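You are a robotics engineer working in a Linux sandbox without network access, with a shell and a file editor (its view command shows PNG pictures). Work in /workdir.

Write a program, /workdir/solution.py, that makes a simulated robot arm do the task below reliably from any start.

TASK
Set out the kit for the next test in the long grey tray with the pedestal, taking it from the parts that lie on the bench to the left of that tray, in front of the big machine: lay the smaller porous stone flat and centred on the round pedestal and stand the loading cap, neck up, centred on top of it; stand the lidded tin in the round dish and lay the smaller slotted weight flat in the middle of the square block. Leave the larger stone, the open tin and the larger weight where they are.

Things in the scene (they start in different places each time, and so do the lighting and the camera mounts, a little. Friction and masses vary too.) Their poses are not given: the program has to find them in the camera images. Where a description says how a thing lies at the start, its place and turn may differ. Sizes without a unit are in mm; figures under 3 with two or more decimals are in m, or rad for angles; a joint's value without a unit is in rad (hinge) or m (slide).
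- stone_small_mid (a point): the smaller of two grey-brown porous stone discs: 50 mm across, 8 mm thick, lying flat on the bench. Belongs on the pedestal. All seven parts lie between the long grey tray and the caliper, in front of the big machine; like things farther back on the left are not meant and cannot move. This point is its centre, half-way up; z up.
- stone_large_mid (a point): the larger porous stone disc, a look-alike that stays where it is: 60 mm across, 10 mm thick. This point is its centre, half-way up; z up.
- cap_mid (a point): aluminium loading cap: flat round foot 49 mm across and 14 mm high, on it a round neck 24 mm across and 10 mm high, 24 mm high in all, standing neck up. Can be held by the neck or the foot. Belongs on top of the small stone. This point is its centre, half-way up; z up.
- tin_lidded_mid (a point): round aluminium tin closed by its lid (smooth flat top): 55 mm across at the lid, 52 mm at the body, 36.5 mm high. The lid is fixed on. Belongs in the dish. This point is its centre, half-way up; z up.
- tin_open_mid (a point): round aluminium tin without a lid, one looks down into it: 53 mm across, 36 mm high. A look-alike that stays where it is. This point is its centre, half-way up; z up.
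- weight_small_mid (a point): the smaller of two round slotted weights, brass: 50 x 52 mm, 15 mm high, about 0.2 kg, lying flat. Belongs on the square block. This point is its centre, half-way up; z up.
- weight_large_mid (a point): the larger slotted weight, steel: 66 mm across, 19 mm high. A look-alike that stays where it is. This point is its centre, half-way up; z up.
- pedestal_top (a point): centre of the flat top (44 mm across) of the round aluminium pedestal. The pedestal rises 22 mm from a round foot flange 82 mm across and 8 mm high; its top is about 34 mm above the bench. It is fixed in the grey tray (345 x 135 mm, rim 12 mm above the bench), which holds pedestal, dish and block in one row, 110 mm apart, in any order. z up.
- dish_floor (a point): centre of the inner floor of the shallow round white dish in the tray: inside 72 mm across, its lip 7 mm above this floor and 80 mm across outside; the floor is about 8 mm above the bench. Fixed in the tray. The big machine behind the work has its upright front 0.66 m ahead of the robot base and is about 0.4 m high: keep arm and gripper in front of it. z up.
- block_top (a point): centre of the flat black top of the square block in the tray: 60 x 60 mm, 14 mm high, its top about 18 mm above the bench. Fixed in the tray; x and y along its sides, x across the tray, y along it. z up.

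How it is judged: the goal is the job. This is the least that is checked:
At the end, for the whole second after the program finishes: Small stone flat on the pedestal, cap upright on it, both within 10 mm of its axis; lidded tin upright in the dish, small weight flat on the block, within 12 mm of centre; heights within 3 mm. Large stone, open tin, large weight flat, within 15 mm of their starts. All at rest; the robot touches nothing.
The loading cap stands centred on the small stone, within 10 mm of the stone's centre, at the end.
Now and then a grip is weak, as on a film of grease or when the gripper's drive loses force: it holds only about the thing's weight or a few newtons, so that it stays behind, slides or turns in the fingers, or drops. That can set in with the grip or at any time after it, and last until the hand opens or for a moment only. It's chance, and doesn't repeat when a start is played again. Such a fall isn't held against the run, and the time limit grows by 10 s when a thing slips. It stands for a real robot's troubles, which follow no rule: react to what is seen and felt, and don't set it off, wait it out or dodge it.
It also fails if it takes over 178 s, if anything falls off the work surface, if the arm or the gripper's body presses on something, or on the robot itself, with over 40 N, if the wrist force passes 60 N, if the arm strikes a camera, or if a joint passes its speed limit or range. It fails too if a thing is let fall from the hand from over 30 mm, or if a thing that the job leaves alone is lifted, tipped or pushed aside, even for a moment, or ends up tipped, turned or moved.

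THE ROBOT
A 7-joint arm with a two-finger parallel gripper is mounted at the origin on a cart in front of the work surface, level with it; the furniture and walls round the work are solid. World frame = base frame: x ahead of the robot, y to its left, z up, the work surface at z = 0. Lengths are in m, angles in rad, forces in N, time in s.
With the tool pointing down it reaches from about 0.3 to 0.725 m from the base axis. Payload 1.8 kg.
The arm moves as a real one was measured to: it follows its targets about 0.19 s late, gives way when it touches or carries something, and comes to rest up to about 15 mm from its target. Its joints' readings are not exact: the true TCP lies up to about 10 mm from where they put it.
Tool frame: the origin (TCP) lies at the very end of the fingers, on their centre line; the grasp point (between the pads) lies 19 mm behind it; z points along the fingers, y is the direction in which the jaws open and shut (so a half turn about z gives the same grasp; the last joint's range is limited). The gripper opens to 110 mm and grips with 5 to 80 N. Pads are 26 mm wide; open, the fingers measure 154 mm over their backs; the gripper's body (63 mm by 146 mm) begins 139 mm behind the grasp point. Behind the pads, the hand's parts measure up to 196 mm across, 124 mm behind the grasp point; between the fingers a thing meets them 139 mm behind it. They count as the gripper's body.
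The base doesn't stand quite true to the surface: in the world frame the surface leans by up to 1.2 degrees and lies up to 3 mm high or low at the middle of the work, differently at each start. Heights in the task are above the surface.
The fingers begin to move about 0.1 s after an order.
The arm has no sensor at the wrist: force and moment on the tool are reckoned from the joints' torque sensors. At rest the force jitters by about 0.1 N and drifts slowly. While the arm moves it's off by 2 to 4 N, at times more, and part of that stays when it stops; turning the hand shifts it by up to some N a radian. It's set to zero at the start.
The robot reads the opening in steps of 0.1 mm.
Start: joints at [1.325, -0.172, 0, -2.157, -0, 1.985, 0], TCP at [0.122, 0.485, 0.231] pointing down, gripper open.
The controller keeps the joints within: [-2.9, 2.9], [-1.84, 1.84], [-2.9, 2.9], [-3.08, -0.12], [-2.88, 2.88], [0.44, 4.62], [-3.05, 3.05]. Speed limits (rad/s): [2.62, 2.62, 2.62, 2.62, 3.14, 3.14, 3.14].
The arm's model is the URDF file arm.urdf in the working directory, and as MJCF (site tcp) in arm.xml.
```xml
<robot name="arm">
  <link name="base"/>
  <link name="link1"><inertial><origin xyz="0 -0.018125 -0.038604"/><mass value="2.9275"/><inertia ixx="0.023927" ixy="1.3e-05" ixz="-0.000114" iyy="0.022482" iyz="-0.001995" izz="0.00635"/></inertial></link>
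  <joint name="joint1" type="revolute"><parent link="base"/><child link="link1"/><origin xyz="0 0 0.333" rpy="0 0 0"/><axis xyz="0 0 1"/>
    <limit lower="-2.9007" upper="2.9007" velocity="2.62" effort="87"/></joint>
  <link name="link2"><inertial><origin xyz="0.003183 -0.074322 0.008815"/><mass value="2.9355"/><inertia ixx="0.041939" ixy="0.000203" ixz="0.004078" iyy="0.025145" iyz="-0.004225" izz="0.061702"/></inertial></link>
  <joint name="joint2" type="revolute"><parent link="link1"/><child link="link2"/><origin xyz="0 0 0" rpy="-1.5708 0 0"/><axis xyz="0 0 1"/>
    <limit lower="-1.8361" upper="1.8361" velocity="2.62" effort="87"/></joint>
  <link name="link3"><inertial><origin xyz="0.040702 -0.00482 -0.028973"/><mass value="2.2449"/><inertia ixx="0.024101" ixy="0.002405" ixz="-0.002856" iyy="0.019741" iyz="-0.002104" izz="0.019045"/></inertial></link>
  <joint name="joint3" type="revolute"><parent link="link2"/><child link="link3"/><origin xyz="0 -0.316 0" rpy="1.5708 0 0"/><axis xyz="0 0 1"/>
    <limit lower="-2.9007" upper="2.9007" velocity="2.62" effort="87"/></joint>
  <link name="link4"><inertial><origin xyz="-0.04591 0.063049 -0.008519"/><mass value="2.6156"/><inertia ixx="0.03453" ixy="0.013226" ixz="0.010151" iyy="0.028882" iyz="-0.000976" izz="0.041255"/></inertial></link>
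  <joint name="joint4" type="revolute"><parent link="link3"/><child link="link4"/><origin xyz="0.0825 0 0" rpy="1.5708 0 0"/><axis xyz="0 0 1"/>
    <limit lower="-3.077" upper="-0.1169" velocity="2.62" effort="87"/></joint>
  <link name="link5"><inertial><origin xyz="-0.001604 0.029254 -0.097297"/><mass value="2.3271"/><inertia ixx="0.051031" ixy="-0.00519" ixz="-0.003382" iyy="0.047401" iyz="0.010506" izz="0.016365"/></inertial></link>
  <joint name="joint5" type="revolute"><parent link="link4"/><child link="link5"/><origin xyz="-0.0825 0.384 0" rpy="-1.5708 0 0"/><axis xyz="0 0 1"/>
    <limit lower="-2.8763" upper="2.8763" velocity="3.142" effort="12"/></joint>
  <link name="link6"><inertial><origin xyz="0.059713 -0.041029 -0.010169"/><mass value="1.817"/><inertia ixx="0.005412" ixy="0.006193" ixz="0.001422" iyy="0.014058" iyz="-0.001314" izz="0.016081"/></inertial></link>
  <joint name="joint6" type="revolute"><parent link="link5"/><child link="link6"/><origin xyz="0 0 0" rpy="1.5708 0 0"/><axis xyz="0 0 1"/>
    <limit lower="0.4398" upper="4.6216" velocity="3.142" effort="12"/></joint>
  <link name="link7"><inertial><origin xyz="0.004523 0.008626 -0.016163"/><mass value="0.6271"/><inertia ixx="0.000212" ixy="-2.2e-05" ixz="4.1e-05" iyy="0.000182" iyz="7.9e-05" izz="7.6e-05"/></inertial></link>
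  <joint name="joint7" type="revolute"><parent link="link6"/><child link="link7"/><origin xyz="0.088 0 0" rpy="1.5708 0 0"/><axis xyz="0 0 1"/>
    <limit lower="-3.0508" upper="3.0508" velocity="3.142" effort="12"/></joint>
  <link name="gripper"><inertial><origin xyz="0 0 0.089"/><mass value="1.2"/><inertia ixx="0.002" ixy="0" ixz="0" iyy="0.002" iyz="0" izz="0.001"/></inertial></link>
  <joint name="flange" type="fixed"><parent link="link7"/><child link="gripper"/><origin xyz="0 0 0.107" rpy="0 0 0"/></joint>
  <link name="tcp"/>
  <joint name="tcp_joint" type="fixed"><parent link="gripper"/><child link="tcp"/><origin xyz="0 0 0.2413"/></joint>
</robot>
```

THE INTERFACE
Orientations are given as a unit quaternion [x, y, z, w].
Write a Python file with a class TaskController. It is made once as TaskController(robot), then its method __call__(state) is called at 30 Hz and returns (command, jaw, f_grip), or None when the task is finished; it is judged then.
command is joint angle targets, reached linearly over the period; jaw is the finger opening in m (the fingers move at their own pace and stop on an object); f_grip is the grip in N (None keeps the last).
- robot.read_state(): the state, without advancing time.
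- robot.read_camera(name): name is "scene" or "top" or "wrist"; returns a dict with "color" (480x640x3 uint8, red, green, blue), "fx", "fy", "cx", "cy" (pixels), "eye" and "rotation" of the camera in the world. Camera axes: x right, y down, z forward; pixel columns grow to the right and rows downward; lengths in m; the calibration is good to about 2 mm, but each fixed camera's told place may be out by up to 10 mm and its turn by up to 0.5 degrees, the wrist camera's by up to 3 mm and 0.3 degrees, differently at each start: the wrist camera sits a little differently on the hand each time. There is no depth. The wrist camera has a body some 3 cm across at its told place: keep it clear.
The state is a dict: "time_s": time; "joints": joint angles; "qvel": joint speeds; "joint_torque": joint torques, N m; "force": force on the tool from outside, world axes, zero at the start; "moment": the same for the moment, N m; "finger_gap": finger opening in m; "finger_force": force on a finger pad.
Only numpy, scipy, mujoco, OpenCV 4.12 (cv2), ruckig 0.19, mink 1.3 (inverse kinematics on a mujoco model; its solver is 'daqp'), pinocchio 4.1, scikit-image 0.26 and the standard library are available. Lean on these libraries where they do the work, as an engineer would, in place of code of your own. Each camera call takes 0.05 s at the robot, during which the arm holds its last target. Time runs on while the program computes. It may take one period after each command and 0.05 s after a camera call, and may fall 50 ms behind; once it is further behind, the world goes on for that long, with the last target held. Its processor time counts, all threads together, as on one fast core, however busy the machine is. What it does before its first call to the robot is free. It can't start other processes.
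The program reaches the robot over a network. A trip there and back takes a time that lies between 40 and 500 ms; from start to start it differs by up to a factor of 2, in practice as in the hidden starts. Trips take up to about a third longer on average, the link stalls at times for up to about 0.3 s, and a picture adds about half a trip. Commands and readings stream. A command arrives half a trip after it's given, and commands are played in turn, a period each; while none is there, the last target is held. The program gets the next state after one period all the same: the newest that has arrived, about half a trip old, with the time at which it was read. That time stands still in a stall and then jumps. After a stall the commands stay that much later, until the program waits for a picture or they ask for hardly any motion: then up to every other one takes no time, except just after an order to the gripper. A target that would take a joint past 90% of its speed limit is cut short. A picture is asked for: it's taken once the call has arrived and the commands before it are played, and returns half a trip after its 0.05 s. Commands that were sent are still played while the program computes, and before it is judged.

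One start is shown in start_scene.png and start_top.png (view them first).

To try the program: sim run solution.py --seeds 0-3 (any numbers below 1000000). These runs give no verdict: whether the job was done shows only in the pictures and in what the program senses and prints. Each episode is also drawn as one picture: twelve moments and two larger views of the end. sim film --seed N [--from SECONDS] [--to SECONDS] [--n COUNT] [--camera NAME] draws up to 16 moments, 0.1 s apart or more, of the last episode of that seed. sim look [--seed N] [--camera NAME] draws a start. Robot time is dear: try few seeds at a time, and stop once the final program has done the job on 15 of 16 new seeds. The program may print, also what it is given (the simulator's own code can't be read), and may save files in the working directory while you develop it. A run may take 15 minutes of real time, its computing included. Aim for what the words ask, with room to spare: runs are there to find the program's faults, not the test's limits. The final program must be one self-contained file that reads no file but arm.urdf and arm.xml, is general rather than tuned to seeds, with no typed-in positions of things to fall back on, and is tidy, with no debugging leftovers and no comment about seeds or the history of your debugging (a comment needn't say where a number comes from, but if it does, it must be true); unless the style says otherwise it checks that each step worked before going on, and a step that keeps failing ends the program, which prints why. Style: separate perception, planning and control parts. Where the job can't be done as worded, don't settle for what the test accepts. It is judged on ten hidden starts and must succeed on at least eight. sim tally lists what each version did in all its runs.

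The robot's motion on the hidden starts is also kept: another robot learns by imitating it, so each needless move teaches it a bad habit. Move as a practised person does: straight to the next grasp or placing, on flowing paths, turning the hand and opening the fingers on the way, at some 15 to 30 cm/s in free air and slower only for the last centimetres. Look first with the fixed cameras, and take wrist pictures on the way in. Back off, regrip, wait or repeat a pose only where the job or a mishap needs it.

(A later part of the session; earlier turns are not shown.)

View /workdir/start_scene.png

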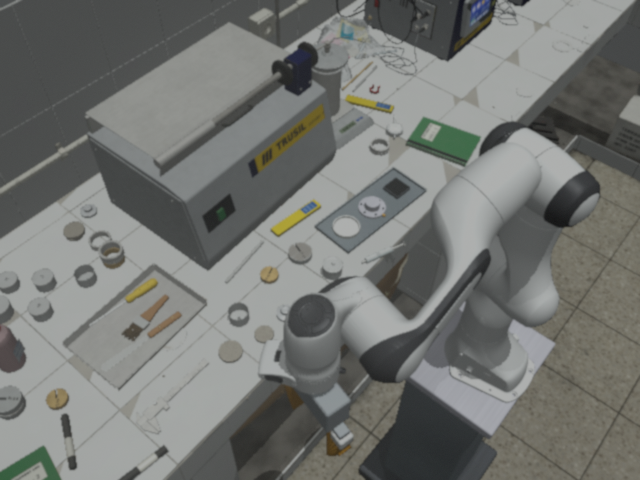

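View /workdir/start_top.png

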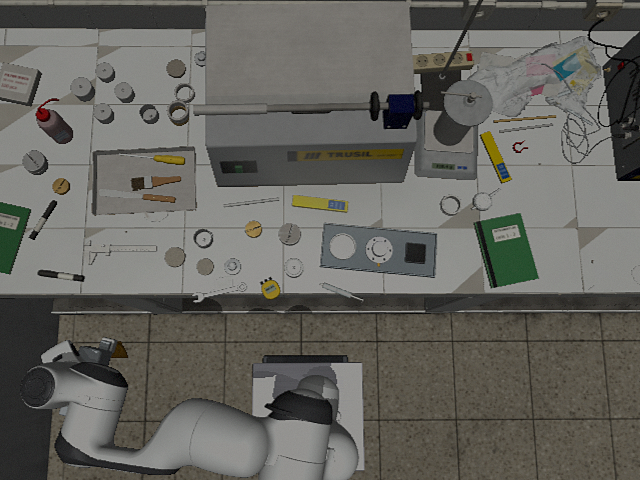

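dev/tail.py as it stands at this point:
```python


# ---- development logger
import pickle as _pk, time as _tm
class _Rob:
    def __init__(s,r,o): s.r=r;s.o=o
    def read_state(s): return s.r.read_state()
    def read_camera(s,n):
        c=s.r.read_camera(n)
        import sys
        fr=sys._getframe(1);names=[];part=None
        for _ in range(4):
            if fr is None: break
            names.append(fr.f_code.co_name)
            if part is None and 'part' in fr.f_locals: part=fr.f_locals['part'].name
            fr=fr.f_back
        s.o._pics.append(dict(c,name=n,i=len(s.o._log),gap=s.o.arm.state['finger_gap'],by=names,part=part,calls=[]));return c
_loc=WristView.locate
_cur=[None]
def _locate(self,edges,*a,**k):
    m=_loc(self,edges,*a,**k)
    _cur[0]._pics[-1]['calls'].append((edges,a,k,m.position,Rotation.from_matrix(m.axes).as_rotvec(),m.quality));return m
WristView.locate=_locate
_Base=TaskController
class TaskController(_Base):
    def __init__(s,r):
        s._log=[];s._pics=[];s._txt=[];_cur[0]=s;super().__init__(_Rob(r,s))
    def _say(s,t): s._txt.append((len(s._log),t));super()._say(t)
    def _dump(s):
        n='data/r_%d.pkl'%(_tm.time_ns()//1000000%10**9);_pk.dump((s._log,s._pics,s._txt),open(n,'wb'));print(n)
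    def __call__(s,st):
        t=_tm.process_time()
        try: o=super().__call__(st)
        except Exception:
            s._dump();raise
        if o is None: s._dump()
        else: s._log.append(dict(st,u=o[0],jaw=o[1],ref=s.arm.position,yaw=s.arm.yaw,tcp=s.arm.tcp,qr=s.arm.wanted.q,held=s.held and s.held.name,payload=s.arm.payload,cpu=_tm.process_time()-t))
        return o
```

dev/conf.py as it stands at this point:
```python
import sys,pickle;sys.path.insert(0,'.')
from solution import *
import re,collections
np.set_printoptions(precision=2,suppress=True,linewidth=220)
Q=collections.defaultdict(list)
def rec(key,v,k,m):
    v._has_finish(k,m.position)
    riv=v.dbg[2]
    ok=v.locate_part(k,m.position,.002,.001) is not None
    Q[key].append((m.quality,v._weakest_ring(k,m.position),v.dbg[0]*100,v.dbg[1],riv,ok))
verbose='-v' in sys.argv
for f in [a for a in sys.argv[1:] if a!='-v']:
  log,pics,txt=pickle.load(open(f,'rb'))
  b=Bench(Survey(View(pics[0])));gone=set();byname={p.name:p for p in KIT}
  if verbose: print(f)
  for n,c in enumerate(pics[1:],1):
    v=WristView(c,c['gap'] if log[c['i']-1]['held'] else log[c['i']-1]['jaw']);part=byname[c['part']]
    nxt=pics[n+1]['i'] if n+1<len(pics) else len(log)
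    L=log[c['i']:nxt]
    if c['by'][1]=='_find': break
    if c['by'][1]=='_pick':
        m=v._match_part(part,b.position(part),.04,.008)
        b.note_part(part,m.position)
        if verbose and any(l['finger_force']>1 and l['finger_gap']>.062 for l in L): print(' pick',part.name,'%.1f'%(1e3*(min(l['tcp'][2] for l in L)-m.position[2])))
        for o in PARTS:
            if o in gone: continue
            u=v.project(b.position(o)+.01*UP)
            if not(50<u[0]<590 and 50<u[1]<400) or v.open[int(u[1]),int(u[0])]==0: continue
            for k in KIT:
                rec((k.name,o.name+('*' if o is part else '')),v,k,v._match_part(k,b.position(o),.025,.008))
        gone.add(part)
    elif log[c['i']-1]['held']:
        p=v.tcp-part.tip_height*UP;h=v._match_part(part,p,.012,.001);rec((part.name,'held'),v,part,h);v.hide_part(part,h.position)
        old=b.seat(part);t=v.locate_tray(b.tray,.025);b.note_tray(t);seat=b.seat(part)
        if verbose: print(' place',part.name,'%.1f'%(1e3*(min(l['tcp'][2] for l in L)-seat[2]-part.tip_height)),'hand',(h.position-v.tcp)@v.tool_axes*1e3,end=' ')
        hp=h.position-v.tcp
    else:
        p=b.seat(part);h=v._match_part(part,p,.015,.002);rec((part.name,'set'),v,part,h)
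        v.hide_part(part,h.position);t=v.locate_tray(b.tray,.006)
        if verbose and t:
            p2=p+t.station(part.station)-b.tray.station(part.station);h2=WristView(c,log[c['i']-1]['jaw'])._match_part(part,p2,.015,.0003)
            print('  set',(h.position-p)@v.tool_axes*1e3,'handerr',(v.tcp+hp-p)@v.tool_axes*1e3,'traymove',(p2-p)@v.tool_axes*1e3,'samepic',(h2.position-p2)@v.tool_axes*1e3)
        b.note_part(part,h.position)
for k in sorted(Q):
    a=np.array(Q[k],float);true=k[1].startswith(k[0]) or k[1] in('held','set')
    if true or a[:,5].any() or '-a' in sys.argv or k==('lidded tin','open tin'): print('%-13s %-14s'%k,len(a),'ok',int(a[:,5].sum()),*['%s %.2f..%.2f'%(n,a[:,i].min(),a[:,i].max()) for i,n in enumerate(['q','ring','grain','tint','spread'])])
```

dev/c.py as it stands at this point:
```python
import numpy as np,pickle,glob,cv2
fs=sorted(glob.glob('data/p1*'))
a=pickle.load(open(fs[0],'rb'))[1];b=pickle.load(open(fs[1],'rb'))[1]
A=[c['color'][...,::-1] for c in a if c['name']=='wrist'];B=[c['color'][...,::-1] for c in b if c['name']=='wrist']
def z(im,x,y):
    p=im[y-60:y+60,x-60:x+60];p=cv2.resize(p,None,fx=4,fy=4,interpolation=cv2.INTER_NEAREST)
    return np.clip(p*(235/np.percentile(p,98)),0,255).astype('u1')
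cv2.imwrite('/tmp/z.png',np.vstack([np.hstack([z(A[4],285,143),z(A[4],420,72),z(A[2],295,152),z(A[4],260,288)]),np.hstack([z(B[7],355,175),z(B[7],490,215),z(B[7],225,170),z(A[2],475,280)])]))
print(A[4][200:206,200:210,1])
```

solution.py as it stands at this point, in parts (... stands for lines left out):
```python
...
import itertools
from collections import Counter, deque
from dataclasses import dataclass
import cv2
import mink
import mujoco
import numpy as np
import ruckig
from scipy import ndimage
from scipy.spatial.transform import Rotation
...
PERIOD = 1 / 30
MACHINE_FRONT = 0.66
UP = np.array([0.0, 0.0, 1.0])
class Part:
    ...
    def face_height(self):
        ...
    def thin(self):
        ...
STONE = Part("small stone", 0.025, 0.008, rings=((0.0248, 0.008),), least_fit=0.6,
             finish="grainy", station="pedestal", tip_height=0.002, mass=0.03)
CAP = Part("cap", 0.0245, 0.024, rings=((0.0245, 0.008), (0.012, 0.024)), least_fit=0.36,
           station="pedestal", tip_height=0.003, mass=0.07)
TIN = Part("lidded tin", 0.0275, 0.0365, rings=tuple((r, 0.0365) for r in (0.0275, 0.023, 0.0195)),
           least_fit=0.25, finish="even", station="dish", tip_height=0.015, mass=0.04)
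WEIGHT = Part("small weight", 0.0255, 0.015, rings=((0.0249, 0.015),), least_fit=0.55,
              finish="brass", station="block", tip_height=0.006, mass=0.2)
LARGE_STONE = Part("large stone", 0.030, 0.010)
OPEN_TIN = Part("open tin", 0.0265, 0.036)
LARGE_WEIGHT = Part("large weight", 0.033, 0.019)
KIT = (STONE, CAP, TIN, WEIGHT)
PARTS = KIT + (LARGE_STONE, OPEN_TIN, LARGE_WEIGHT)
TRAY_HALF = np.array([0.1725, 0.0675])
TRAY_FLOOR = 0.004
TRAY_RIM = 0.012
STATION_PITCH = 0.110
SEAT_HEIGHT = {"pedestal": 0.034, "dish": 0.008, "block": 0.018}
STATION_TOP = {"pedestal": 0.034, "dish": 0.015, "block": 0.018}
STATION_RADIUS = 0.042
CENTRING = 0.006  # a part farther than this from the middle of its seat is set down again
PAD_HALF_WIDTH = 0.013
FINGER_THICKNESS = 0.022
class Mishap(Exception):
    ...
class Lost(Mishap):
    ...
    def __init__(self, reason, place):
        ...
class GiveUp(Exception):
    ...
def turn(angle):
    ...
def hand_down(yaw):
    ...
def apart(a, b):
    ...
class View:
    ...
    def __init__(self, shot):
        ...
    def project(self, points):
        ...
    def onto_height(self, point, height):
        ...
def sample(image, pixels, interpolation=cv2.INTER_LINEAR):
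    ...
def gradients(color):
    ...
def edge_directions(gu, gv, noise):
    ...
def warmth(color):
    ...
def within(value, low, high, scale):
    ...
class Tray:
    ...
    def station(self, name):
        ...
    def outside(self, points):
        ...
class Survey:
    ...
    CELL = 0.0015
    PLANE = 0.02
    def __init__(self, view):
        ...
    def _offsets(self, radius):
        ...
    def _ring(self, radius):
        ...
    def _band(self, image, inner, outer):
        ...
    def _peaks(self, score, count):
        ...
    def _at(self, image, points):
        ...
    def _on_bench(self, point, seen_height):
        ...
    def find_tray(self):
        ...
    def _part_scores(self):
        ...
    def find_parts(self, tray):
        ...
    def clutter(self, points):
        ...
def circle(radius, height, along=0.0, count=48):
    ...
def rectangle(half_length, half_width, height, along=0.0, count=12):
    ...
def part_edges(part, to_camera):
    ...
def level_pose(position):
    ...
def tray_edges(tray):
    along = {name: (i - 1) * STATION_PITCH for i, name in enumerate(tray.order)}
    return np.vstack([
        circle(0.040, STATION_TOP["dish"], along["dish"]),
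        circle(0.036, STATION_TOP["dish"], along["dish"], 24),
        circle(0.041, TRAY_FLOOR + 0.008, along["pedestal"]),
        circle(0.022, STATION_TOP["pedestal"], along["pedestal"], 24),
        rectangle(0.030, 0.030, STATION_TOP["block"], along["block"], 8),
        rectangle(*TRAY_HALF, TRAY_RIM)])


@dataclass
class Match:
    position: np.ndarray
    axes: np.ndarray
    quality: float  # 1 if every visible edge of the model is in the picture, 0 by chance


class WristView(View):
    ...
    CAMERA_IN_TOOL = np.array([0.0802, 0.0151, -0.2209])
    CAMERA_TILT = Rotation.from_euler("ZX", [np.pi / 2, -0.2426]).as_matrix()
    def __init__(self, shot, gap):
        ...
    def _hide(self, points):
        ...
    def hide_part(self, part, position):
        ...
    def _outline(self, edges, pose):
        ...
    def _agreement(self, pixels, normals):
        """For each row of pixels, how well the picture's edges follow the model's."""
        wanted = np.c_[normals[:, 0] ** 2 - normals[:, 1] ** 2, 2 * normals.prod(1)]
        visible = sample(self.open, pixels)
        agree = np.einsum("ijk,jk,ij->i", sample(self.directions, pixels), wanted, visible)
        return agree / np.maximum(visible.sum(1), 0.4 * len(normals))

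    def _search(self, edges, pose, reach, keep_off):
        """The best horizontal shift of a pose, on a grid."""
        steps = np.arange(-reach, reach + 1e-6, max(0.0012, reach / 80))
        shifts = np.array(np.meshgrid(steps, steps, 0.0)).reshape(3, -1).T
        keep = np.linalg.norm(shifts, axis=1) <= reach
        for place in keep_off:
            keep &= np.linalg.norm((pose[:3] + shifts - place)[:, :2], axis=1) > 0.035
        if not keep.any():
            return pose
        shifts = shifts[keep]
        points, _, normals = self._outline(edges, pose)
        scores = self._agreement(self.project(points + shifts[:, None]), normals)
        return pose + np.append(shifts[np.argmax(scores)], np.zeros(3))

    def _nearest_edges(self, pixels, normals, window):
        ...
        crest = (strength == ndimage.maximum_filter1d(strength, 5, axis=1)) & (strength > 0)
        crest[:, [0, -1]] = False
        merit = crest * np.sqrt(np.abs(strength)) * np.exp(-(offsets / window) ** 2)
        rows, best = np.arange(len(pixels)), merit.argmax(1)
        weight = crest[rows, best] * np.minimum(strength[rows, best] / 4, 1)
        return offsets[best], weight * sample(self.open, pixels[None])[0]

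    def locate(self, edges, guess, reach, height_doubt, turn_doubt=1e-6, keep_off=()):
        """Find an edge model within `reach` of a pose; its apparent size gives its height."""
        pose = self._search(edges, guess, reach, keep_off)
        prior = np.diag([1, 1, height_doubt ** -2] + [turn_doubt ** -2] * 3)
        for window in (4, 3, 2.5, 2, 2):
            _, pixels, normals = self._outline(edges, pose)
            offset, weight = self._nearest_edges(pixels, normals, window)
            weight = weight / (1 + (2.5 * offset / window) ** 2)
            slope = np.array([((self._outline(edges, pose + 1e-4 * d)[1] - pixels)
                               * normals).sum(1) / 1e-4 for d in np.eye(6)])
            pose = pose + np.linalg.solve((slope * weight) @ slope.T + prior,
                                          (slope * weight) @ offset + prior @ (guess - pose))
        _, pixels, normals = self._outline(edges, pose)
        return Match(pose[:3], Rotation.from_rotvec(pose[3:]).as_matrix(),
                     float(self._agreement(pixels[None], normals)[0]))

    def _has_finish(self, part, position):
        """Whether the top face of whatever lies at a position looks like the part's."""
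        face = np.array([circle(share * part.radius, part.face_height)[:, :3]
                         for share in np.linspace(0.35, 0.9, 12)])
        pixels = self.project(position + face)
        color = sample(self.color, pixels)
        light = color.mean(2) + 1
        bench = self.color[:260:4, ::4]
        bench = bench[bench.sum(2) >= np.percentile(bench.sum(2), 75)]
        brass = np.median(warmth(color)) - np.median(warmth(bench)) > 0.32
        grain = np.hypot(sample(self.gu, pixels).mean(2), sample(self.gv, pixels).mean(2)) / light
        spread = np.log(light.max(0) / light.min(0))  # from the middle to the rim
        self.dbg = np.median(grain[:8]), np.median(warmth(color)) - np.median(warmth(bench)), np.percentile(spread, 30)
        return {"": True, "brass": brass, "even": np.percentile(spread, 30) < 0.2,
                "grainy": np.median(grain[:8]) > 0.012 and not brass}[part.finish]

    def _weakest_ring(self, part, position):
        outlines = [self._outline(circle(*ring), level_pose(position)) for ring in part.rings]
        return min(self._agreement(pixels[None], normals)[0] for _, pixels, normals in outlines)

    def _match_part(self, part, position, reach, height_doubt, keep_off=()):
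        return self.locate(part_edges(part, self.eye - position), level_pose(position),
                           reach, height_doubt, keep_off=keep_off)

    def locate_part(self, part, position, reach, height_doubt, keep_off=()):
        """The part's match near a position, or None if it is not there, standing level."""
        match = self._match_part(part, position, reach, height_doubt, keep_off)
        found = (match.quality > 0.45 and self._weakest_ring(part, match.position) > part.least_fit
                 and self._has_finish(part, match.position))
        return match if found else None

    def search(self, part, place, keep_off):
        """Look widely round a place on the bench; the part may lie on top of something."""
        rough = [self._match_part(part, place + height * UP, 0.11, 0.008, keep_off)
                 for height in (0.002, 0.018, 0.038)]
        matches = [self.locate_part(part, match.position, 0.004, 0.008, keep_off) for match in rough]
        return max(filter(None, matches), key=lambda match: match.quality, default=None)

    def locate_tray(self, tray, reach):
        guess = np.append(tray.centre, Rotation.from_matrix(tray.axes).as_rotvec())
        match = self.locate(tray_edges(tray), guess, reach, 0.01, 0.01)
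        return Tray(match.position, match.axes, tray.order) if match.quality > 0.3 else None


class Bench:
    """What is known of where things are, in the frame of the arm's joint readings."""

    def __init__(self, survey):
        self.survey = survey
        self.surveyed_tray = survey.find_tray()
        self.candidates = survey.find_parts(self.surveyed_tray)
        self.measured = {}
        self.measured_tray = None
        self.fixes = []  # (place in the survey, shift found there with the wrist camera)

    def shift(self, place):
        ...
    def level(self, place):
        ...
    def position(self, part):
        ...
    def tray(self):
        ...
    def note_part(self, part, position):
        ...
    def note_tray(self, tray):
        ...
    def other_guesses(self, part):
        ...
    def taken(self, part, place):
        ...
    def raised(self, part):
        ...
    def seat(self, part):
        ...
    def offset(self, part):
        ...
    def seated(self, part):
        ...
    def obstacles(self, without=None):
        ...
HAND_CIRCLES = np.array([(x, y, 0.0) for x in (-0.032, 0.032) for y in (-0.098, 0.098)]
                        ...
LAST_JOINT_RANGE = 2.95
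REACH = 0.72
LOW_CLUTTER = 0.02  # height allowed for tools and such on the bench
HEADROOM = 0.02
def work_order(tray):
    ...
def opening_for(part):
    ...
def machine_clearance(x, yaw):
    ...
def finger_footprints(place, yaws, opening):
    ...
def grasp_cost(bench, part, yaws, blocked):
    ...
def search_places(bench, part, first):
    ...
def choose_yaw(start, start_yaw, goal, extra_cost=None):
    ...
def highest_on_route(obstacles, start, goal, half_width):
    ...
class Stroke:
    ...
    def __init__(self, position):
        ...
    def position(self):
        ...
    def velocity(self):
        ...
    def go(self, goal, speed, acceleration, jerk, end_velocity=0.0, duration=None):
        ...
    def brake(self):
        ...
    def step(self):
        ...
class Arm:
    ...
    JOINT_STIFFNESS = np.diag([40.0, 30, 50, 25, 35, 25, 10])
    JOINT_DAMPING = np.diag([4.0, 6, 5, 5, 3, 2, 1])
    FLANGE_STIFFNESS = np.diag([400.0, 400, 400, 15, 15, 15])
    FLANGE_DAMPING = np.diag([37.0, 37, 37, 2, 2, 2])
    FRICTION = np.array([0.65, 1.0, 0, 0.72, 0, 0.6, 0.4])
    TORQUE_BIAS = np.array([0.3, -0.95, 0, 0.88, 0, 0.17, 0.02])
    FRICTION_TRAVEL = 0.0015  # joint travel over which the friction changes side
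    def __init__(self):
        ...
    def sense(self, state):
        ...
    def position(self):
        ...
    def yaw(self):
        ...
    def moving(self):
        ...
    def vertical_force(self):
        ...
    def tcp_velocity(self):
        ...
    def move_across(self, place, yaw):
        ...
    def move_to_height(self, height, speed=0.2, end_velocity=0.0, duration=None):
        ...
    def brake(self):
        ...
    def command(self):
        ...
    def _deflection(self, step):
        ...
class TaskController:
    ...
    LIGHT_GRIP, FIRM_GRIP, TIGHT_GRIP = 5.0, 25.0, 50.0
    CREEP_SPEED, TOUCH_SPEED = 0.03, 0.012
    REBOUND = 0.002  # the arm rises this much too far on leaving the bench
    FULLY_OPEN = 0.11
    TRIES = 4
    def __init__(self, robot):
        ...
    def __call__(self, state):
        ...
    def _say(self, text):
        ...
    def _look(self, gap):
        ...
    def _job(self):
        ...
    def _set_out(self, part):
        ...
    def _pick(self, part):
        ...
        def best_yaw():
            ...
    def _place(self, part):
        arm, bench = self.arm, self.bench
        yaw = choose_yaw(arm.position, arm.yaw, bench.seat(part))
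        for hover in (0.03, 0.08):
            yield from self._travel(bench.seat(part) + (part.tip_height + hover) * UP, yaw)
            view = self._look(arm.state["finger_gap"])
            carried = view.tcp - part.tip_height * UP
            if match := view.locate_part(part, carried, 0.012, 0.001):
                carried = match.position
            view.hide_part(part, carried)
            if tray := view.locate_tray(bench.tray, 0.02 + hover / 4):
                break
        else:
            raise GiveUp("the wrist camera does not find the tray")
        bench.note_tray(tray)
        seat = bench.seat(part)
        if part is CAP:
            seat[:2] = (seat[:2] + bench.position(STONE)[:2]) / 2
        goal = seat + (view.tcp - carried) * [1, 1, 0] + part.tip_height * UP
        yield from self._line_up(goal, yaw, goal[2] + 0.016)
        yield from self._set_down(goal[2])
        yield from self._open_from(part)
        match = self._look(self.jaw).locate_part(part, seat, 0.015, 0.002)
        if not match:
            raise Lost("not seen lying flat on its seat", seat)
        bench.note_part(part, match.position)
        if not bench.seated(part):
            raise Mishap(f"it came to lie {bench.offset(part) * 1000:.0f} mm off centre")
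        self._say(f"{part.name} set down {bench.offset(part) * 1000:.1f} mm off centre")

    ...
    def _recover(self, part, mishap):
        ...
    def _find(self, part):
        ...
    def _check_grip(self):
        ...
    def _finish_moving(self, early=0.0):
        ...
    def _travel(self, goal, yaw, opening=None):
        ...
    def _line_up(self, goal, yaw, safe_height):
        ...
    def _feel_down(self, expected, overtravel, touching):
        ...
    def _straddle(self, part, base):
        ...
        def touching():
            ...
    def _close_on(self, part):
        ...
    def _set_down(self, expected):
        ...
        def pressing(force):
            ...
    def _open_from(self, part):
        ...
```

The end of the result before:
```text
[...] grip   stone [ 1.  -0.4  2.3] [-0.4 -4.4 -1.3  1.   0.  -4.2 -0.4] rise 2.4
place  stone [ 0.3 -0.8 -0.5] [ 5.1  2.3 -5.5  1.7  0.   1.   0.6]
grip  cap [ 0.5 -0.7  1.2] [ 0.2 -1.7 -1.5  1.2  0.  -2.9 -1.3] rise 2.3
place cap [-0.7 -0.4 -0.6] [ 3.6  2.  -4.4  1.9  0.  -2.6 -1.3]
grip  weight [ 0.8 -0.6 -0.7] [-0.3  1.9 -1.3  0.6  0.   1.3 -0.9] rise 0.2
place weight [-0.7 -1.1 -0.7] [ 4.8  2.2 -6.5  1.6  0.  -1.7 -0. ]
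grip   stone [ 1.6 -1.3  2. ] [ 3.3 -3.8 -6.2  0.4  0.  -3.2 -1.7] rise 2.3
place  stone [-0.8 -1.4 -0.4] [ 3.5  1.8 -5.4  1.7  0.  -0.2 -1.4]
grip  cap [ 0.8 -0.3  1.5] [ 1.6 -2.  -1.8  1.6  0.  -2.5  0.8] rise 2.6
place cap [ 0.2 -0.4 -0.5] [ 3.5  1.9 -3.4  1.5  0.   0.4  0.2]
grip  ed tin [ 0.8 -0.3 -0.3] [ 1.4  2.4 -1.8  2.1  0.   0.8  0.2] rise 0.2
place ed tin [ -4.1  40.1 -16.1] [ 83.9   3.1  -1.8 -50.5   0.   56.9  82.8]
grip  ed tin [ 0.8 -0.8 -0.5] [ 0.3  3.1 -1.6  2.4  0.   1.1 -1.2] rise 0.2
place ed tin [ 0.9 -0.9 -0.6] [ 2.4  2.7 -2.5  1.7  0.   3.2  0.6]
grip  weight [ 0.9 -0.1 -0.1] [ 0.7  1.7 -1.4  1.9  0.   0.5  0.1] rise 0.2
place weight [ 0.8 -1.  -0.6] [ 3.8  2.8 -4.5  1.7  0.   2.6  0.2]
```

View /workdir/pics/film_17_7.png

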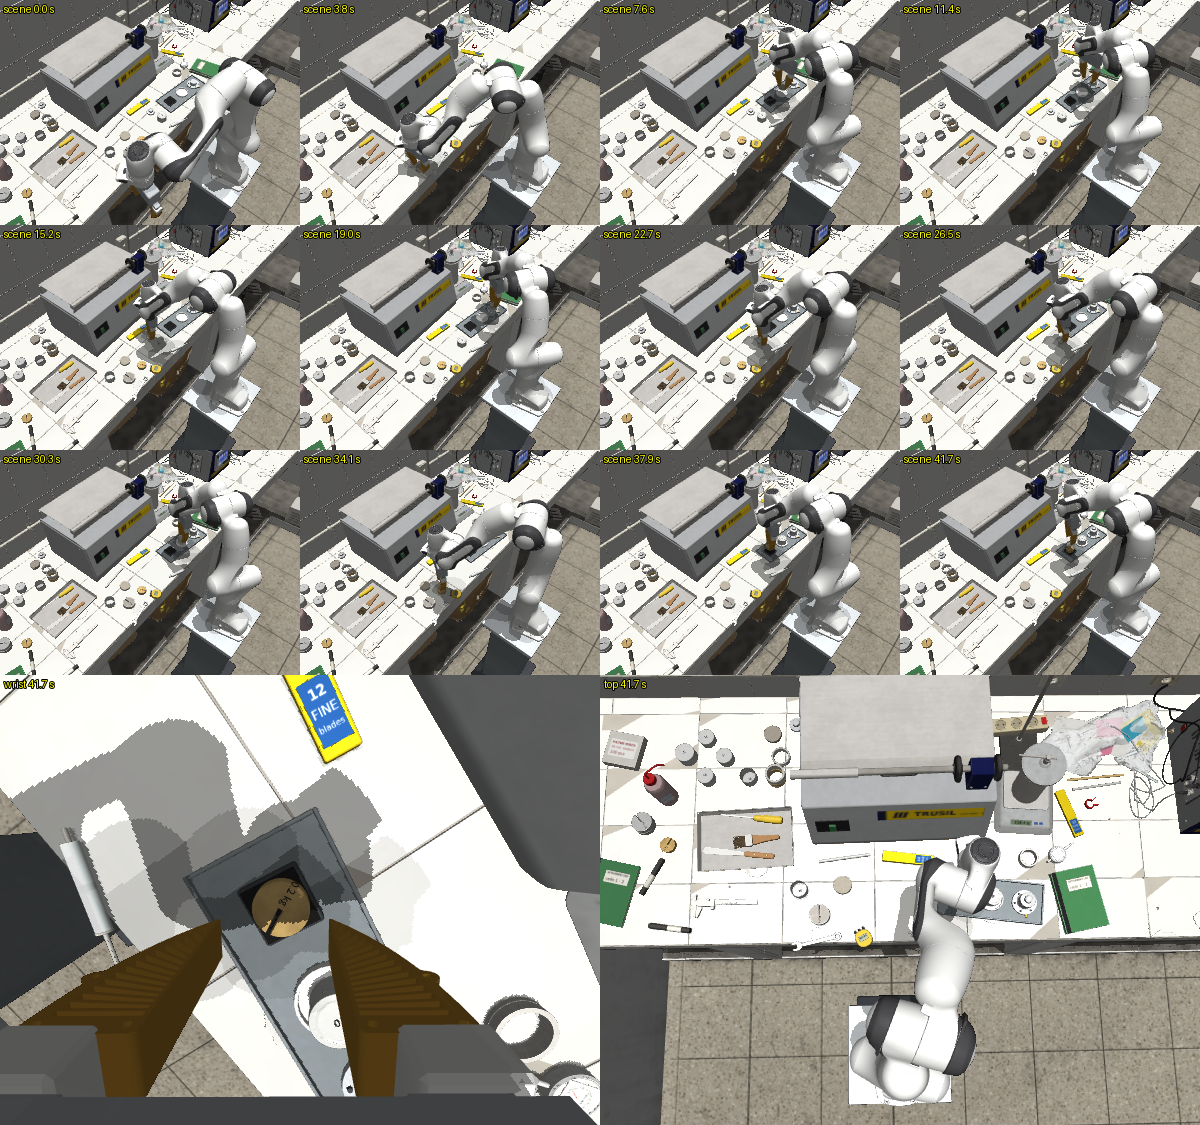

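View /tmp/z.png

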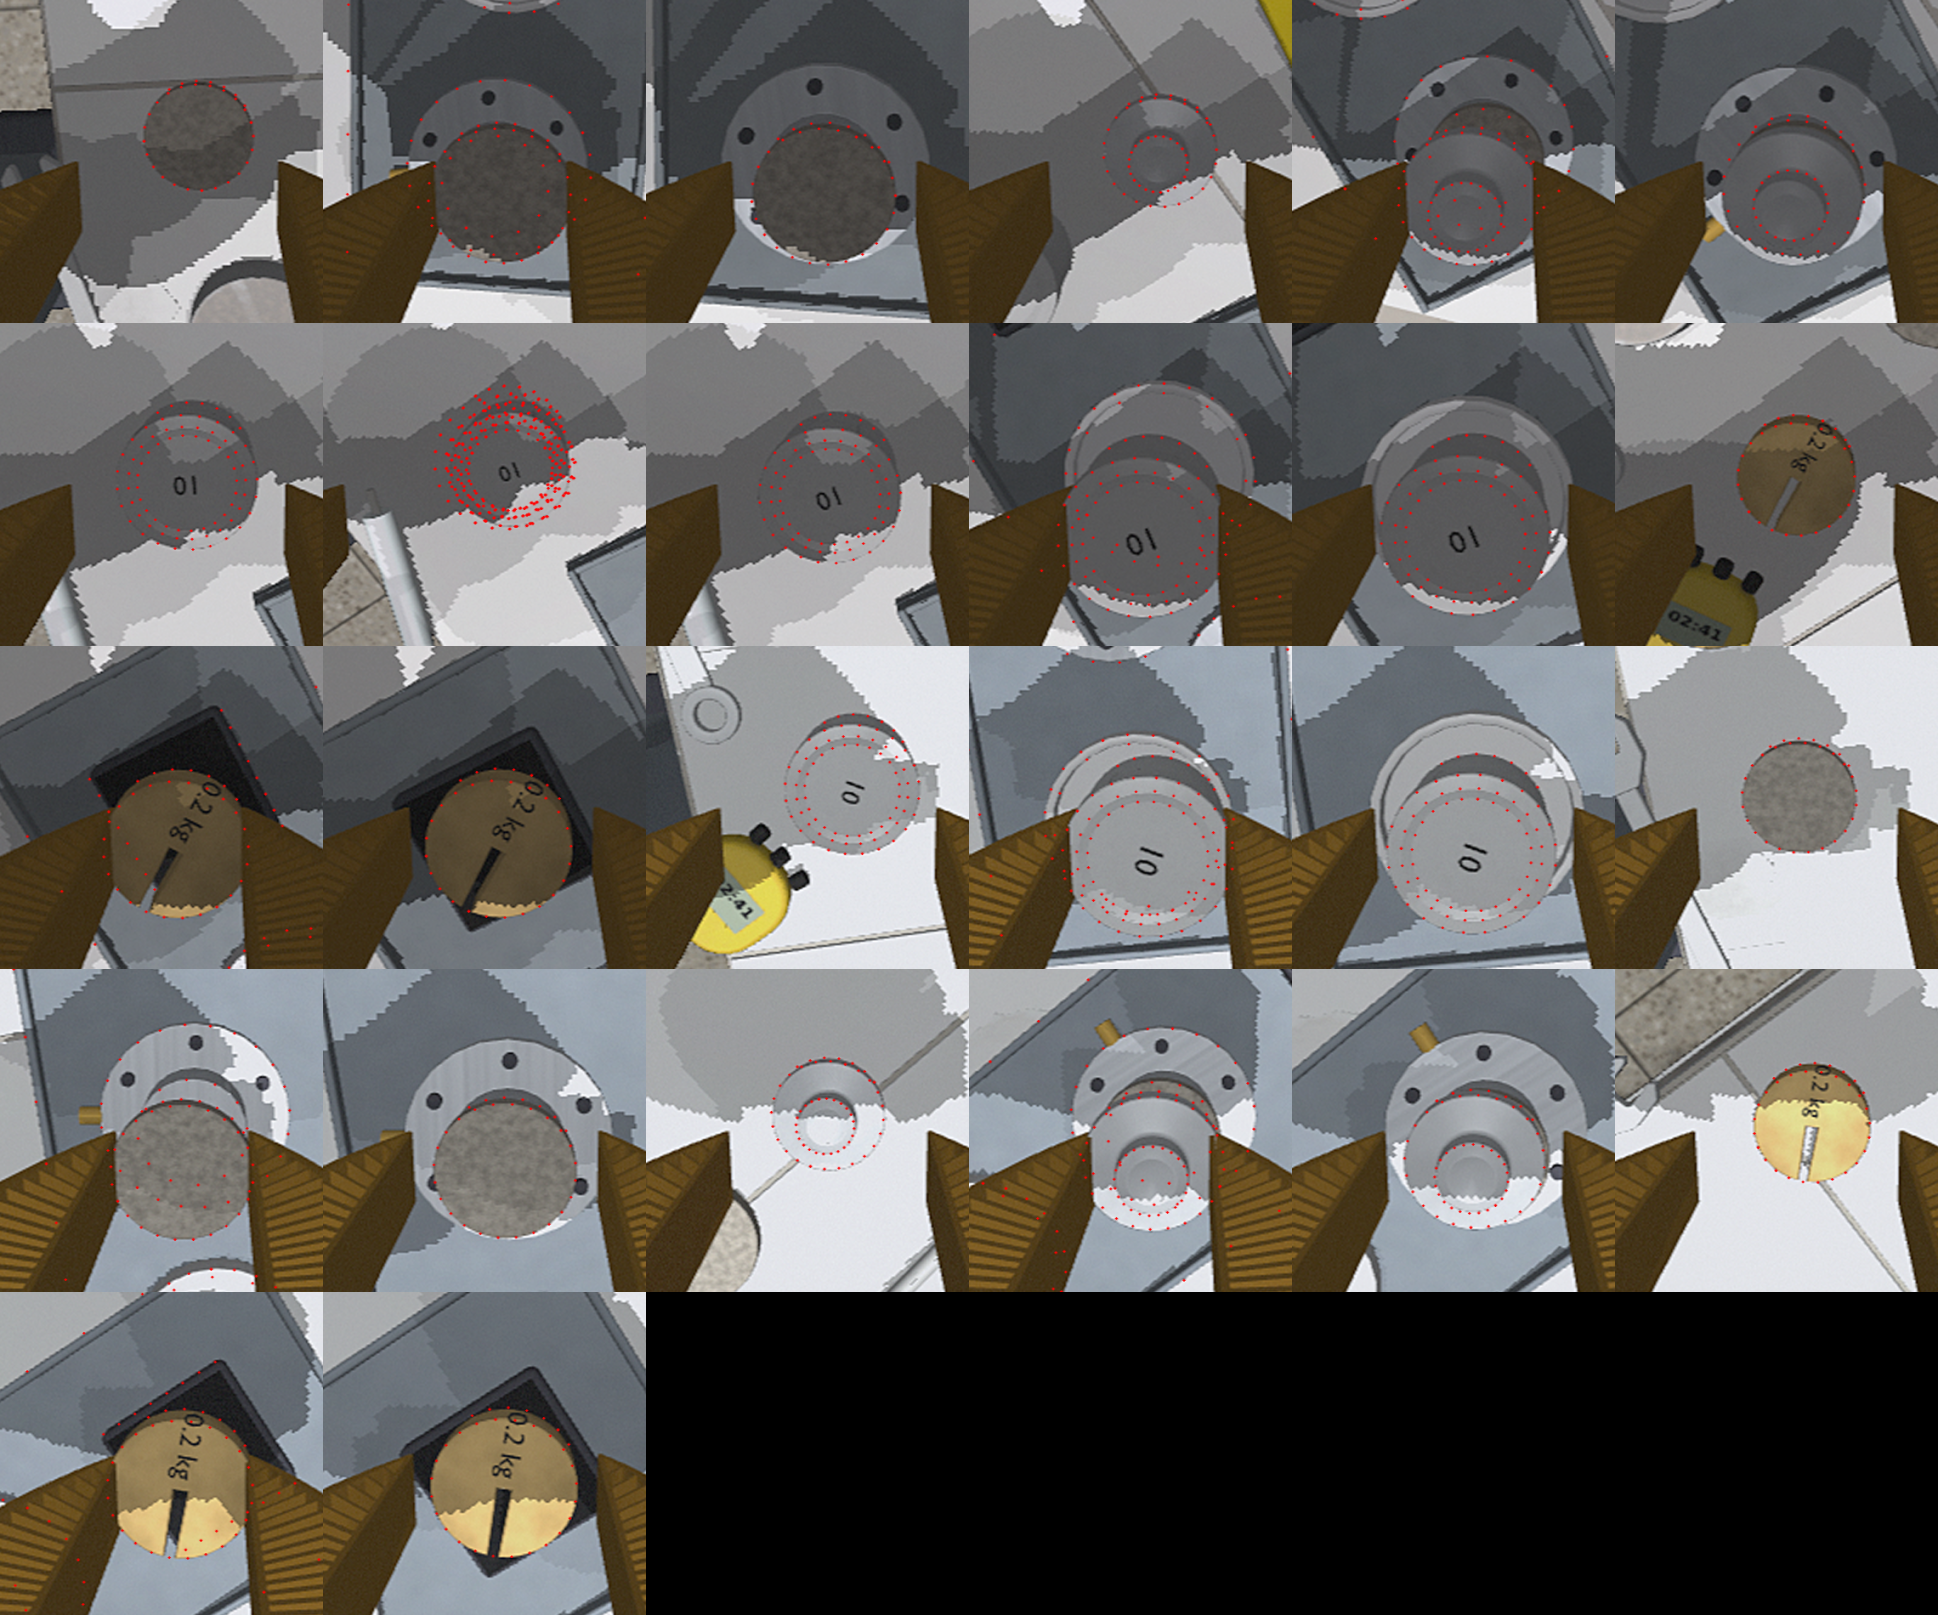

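```bash
cd /workdir; python - <<'E'
s=open('solution.py').read()
def rep(a,b,n=1):
    global s
    assert s.count(a)>=1,a
    s=s.replace(a,b)
def block(start,end,new):
    global s
    a=s.index(start);b=s.index(end,a) if end else len(s);s=s[:a]+new+s[b:]
rep('''0 by chance
''','''0 by chance
    snugness: float  # share of the model that lies within a fraction of a pixel of an edge
''')
rep('def _search(self, edges, pose, reach, keep_off):','def _shift(self, edges, pose, reach, keep_off=()):')
block('    def locate(self','    def _has_finish','''    def _refine(self, edges, pose, guess, height_doubt, turn_doubt=1e-6):
        """Pull a pose onto the picture's edges; the apparent size gives the height."""
        prior = np.diag([1, 1, height_doubt ** -2] + [turn_doubt ** -2] * 3)
        _, pixels, normals = self._outline(edges, pose)
        slope = np.array([((self._outline(edges, pose + 1e-4 * d)[1] - pixels) * normals).sum(1)
                          for d in np.eye(6)]) / 1e-4
        for window in (4, 3, 2.5, 2, 2):
            offset, weight = self._nearest_edges(pixels, normals, window)
            weight = weight / (1 + (2.5 * offset / window) ** 2)
            pose = pose + np.linalg.solve((slope * weight) @ slope.T + prior,
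                                          (slope * weight) @ offset + prior @ (guess - pose))
            _, pixels, normals = self._outline(edges, pose)
        offset, weight = self._nearest_edges(pixels, normals, 2)
        return Match(pose[:3], Rotation.from_rotvec(pose[3:]).as_matrix(),
                     float(self._agreement(pixels[None], normals)[0]),
                     float(np.mean(weight * np.exp(-(offset / 0.8) ** 2))))

''')
block('    def _match_part','    def locate_part','''    def _match_part(self, part, position, reach, height_doubt, keep_off=()):
        """Side walls show as close parallel edges, so the fit is started on each of them."""
        edges, guess = part_edges(part, self.eye - position), level_pose(position)
        pose = self._shift(edges, guess, reach, keep_off)
        nudge = level_pose(0.008 * (self.eye - pose[:3]) / self.eye[2] * [1, 1, 0])
        return max((self._refine(edges, pose + k * nudge, guess, height_doubt) for k in (0, -1, 1)),
                   key=lambda match: match.snugness)

''')
block('    def locate_tray','class Bench','''    def locate_tray(self, tray, reach):
        """The tray's pose, tilt included, or None. The fit is started at several heights."""
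        edges = tray_edges(tray)
        guess = np.append(tray.centre, Rotation.from_matrix(tray.axes).as_rotvec())
        starts = [self._shift(edges, guess + level_pose(height * UP), reach)
                  for height in np.linspace(-0.5, 0.5, 5) * reach]
        match = max((self._refine(edges, pose, guess, 0.01, 0.01) for pose in starts),
                    key=lambda match: match.snugness)
        return Tray(match.position, match.axes, tray.order) if match.quality > 0.3 else None


''')
rep('view.locate_tray(bench.tray, 0.02 + hover / 4)','view.locate_tray(bench.tray, 0.012 if bench.measured_tray else 0.028)')
open('solution.py','w').write(s)
t=open('dev/tail.py').read()
a=t.index('_loc=');b=t.index('_Base=')
t=t[:a]+'''_cur=[None]
_mp=WristView._match_part;_lt=WristView.locate_tray
def _m(self,part,pos,*a,**k):
    m=_mp(self,part,pos,*a,**k);_cur[0]._pics[-1]['calls'].append((part_edges(part,self.eye-pos),a,k,m.position,np.zeros(3),m.quality));return m
def _t(self,tray,r):
    m=_lt(self,tray,r)
    if m: _cur[0]._pics[-1]['calls'].append((tray_edges(tray),0,0,m.centre,Rotation.from_matrix(m.axes).as_rotvec(),1))
    return m
WristView._match_part=_m;WristView.locate_tray=_t
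'''+t[b:]
open('dev/tail.py','w').write(t)
c=open('dev/conf.py').read().replace("t=v.locate_tray(b.tray,.025)","t=v.locate_tray(b.tray,.012 if b.measured_tray else .028)")
open('dev/conf.py','w').write(c)
E
python dev/conf.py -v data/r_2151*.pkl data/r_2148*.pkl
cat > dev/plot.py <<'E'
import sys,pickle,numpy as np,cv2
log,pics,txt=pickle.load(open(sys.argv[1],'rb'))
t=np.array([l['time_s'] for l in log]);P=np.array([l['tcp'] for l in log]);tt,ix=np.unique(t,return_index=True)
T=np.arange(0,tt[-1],.05);Q=np.stack([np.interp(T,tt,P[ix,k]) for k in range(3)],1);v=np.linalg.norm(np.gradient(Q,.05,axis=0),axis=1)
im=np.full((900,1800,3),255,'u1')
for a,b,l in zip(P,P[1:],log): cv2.line(im,*[(int(900-p[1]*1600),int(420-p[2]*1600)) for p in (a,b)],(0,0,255) if l['held'] else (200,100,0),1,cv2.LINE_AA)
cv2.line(im,(0,420),(1800,420),(0,0,0))
for s in (0,.1,.2,.3): cv2.line(im,(0,int(880-s*1200)),(1800,int(880-s*1200)),(200,200,200))
cv2.polylines(im,[np.c_[T/T[-1]*1800,880-v*1200].astype('i4')],False,(0,0,0),1,cv2.LINE_AA)
cv2.polylines(im,[np.c_[t/T[-1]*1800,880-np.array([l['finger_gap'] for l in log])*3000].astype('i4')],False,(0,160,0),1,cv2.LINE_AA)
for s in range(int(T[-1])): cv2.putText(im,str(s),(int(s/T[-1]*1800),896),0,.4,(0,0,0))
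cv2.imwrite('/tmp/z.png',im)
E
python dev/plot.py data/r_215152705.pkl
```

View /tmp/z.png

```text
data/r_215140720.pkl
 place small weight 4.5 hand [ 0.18 -0.2   7.53]   set [-2.19 -0.73 -2.35] handerr [-2.03 -0.84 -3.24] traymove [ 0.41 -0.49 -3.59] samepic [-2.19 -0.17  0.08]
 pick small stone 2.8
 place small stone 4.2 hand [2.14 0.42 1.86]   set [-2.42  1.08 -0.61] handerr [ 0.28  1.52 -5.87] traymove [ 0.01 -0.2  -0.5 ] samepic [-2.44  1.26 -0.01]
 pick cap 3.1
 place cap 1.7 hand [-0.11  0.14  4.93]   set [ 0.    0.45 -4.3 ] handerr [-2.27  0.29 -0.06] traymove [ 0.27 -0.58  0.56] samepic [-2.67  0.28  0.04]
 place lidded tin -1.8 hand [ 0.22 -0.25 14.36]   set [0.15 0.87 0.55] handerr [-0.31  0.86 -0.46] traymove [ 0.15 -0.42  0.43] samepic [0.05 1.31 0.01]
data/r_215141974.pkl
 place lidded tin 15.0 hand [-0.35 -0.97 15.73]   set [-3.93  2.61 -0.94] handerr [ -1.02   2.87 -15.67] traymove [ 0.36 -0.12 -0.64] samepic [-4.35  2.69 -0.02]
 pick small weight 5.4
 place small weight 3.4 hand [-0.35 -1.02  6.2 ]   set [-1.91  1.19 -2.98] handerr [-1.93  1.2  -3.44] traymove [ 0.07 -0.75 -0.37] samepic [-3.13  2.05 -0.11]
 pick small stone 2.9
 place small stone 5.9 hand [-0.01 -0.87  3.57]   set [-1.2   0.91 -2.17] handerr [-0.48  0.84 -6.17] traymove [-0.19 -0.33 -0.41] samepic [-1.48  1.1  -0.14]
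 pick cap -3.6
 place cap 2.2 hand [ 0.21 -0.42  4.05]   set [ 0.56 -1.47 -0.06] handerr [ 0.84 -1.33 -1.66] traymove [ 0.53  0.07 -0.08] samepic [ 0.32 -1.33  0.01]
data/r_215152705.pkl
 place lidded tin 2.1 hand [ 1.8   0.2  14.78]   set [-1.16 -0.59 -1.28] handerr [-1.47 -0.71 -3.54] traymove [ 1.68 -0.16  3.99] samepic [-4.34 -0.88 -0.46]
 pick small stone -1.8
 place small stone -0.8 hand [-1.61  0.09  2.27]   set [-0.2  -0.01  0.58] handerr [-0.57  0.08 -0.3 ] traymove [ 0.37 -0.2   0.31] samepic [-0.49  0.2   0.03]
 pick cap 1.2
 place cap 1.1 hand [1.27 1.05 4.18]   set [ 2.86 -1.61 -2.91] handerr [ 0.99 -0.82 -0.85] traymove [0.38 0.03 0.75] samepic [ 0.71 -1.73  0.03]
 place small weight -0.9 hand [ 1.83 -0.38  6.15]   set [ 1.96 -0.82 -0.29] handerr [ 1.02 -1.27  0.44] traymove [0.53 0.05 4.76] samepic [-0.67 -1.27 -0.24]
data/r_215160706.pkl
 pick small stone 1.3
 place small stone 1.3 hand [ 0.95 -1.9   3.2 ]   set [-0.57  0.89  0.96] handerr [-0.18  0.46 -0.4 ] traymove [ 0.82 -0.35  0.3 ] samepic [-1.2   1.31  0.07]
 pick cap 2.2
 place cap 0.6 hand [-0.3  -1.95  3.78]   set [ 0.19  0.55 -0.  ] handerr [ 0.02  0.3  -0.13] traymove [ 0.24 -0.48  0.26] samepic [-0.1   0.97 -0.03]
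data/r_214870010.pkl
data/r_214878209.pkl
 pick small stone -1.7
 place small stone 1.3 hand [-0.65 -1.26  3.24]   set [-3.36 -0.64  0.  ] handerr [-3.32 -1.01 -1.52] traymove [ 0.36 -0.4  -0.41] samepic [-3.59 -0.19  0.05]
 pick cap 1.3
 place cap 0.3 hand [ 1.48 -0.68  2.86]   set [-1.88 -2.37  0.04] handerr [-1.74 -2.4  -0.95] traymove [ 0.6  -0.03  0.07] samepic [-2.49 -2.37 -0.03]
 place lidded tin 1.8 hand [ 1.36 -0.95 14.47]   set [ 0.22 -0.06 -2.69] handerr [-0.02 -0.27 -3.8 ] traymove [ 0.28  0.19 -0.36] samepic [-0.81 -0.48 -0.43]
 place small weight 5.1 hand [ 0.78 -1.11  6.12]   set [-0.03 -0.91 -4.1 ] handerr [ 0.14 -0.9  -5.58] traymove [ 0.52  0.12 -0.66] samepic [ 2.23 -0.33  0.01]
data/r_214880414.pkl
 place small weight 5.3 hand [ 0.42 -0.17  8.05]   set [-2.8  -0.7  -1.55] handerr [-2.4  -0.65 -3.79] traymove [ 0.28 -0.34 -2.84] samepic [-2.65 -0.31  0.09]
 pick small stone 1.3
 place small stone 4.2 hand [2.42 0.74 1.58]   set [-4.15  0.05  0.23] handerr [-1.    0.78 -6.29] traymove [ 0.03 -0.33  0.1 ] samepic [-4.14  0.39  0.02]
data/r_214892059.pkl
 place lidded tin 3.8 hand [ 1.05 -0.56 14.74]   set [-0.8  -0.68 -5.08] handerr [-1.91 -0.81 -5.12] traymove [ 0.69 -0.45 -0.12] samepic [-3.23 -0.83 -0.58]
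 pick small stone 4.7
 place small stone 4.4 hand [ 0.2  -0.47  3.79]   set [-0.76  1.22 -0.96] handerr [-0.46  1.25 -4.11] traymove [ 0.23 -0.49 -0.31] samepic [-1.16  1.71 -0.05]
 pick cap 2.1
 place cap 5.1 hand [ 0.02 -0.71  3.12]   set [ 0.4  -3.2  -2.51] handerr [ 1.   -3.37 -5.44] traymove [ 0.79 -0.6  -1.94] samepic [-0.44 -2.71 -0.04]
 pick small weight 4.1
cap           cap            5 ok 5 q 0.77..0.86 ring 0.73..0.84 grain 0.91..2.57 tint -0.03..0.08 spread 0.13..0.55
cap           cap*           7 ok 7 q 0.65..0.81 ring 0.57..0.79 grain 0.75..2.46 tint -0.03..0.08 spread 0.08..0.62
cap           held           6 ok 6 q 0.67..0.88 ring 0.46..0.81 grain 0.66..2.73 tint -0.03..0.08 spread 0.12..0.76
cap           set            6 ok 6 q 0.75..0.89 ring 0.53..0.85 grain 0.63..2.15 tint -0.03..0.08 spread 0.07..0.65
lidded tin    held           5 ok 5 q 0.75..0.82 ring 0.57..0.75 grain 0.18..0.26 tint -0.00..0.08 spread 0.05..0.09
lidded tin    lidded tin     3 ok 3 q 0.67..0.69 ring 0.54..0.58 grain 0.26..0.30 tint 0.00..0.10 spread 0.07..0.17
lidded tin    lidded tin*    7 ok 7 q 0.55..0.86 ring 0.42..0.83 grain 0.16..0.41 tint -0.01..0.07 spread 0.04..0.09
lidded tin    open tin       10 ok 0 q 0.35..0.68 ring -0.01..0.58 grain 0.20..1.18 tint -0.00..0.10 spread 0.22..1.17
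lidded tin    set            5 ok 5 q 0.61..0.80 ring 0.43..0.67 grain 0.16..0.25 tint -0.01..0.08 spread 0.03..0.09
small stone   cap            5 ok 4 q 0.75..0.90 ring 0.70..0.88 grain 1.10..2.39 tint -0.03..0.08 spread 0.10..0.40
small stone   cap*           7 ok 6 q 0.74..0.86 ring 0.71..0.83 grain 0.79..2.54 tint -0.03..0.08 spread 0.07..0.60
small stone   held           7 ok 7 q 0.84..0.94 ring 0.89..0.93 grain 1.62..2.10 tint 0.09..0.21 spread 0.10..0.16
small stone   set            7 ok 7 q 0.83..0.92 ring 0.79..0.91 grain 1.58..1.92 tint 0.09..0.21 spread 0.10..0.13
small stone   small stone    2 ok 2 q 0.92..0.93 ring 0.90..0.96 grain 1.68..1.84 tint 0.11..0.15 spread 0.09..0.11
small stone   small stone*   7 ok 7 q 0.87..0.96 ring 0.85..0.95 grain 1.53..1.88 tint 0.09..0.21 spread 0.09..0.11
small weight  held           5 ok 5 q 0.86..0.97 ring 0.86..0.97 grain 0.63..0.74 tint 0.49..0.62 spread 0.06..0.08
small weight  set            5 ok 5 q 0.89..0.93 ring 0.88..0.91 grain 0.62..0.75 tint 0.48..0.60 spread 0.05..0.07
small weight  small weight   4 ok 4 q 0.82..0.88 ring 0.81..0.91 grain 0.50..0.68 tint 0.44..0.56 spread 0.04..0.07
small weight  small weight*  6 ok 6 q 0.87..0.91 ring 0.83..0.89 grain 0.64..1.14 tint 0.49..0.64 spread 0.06..0.08
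```

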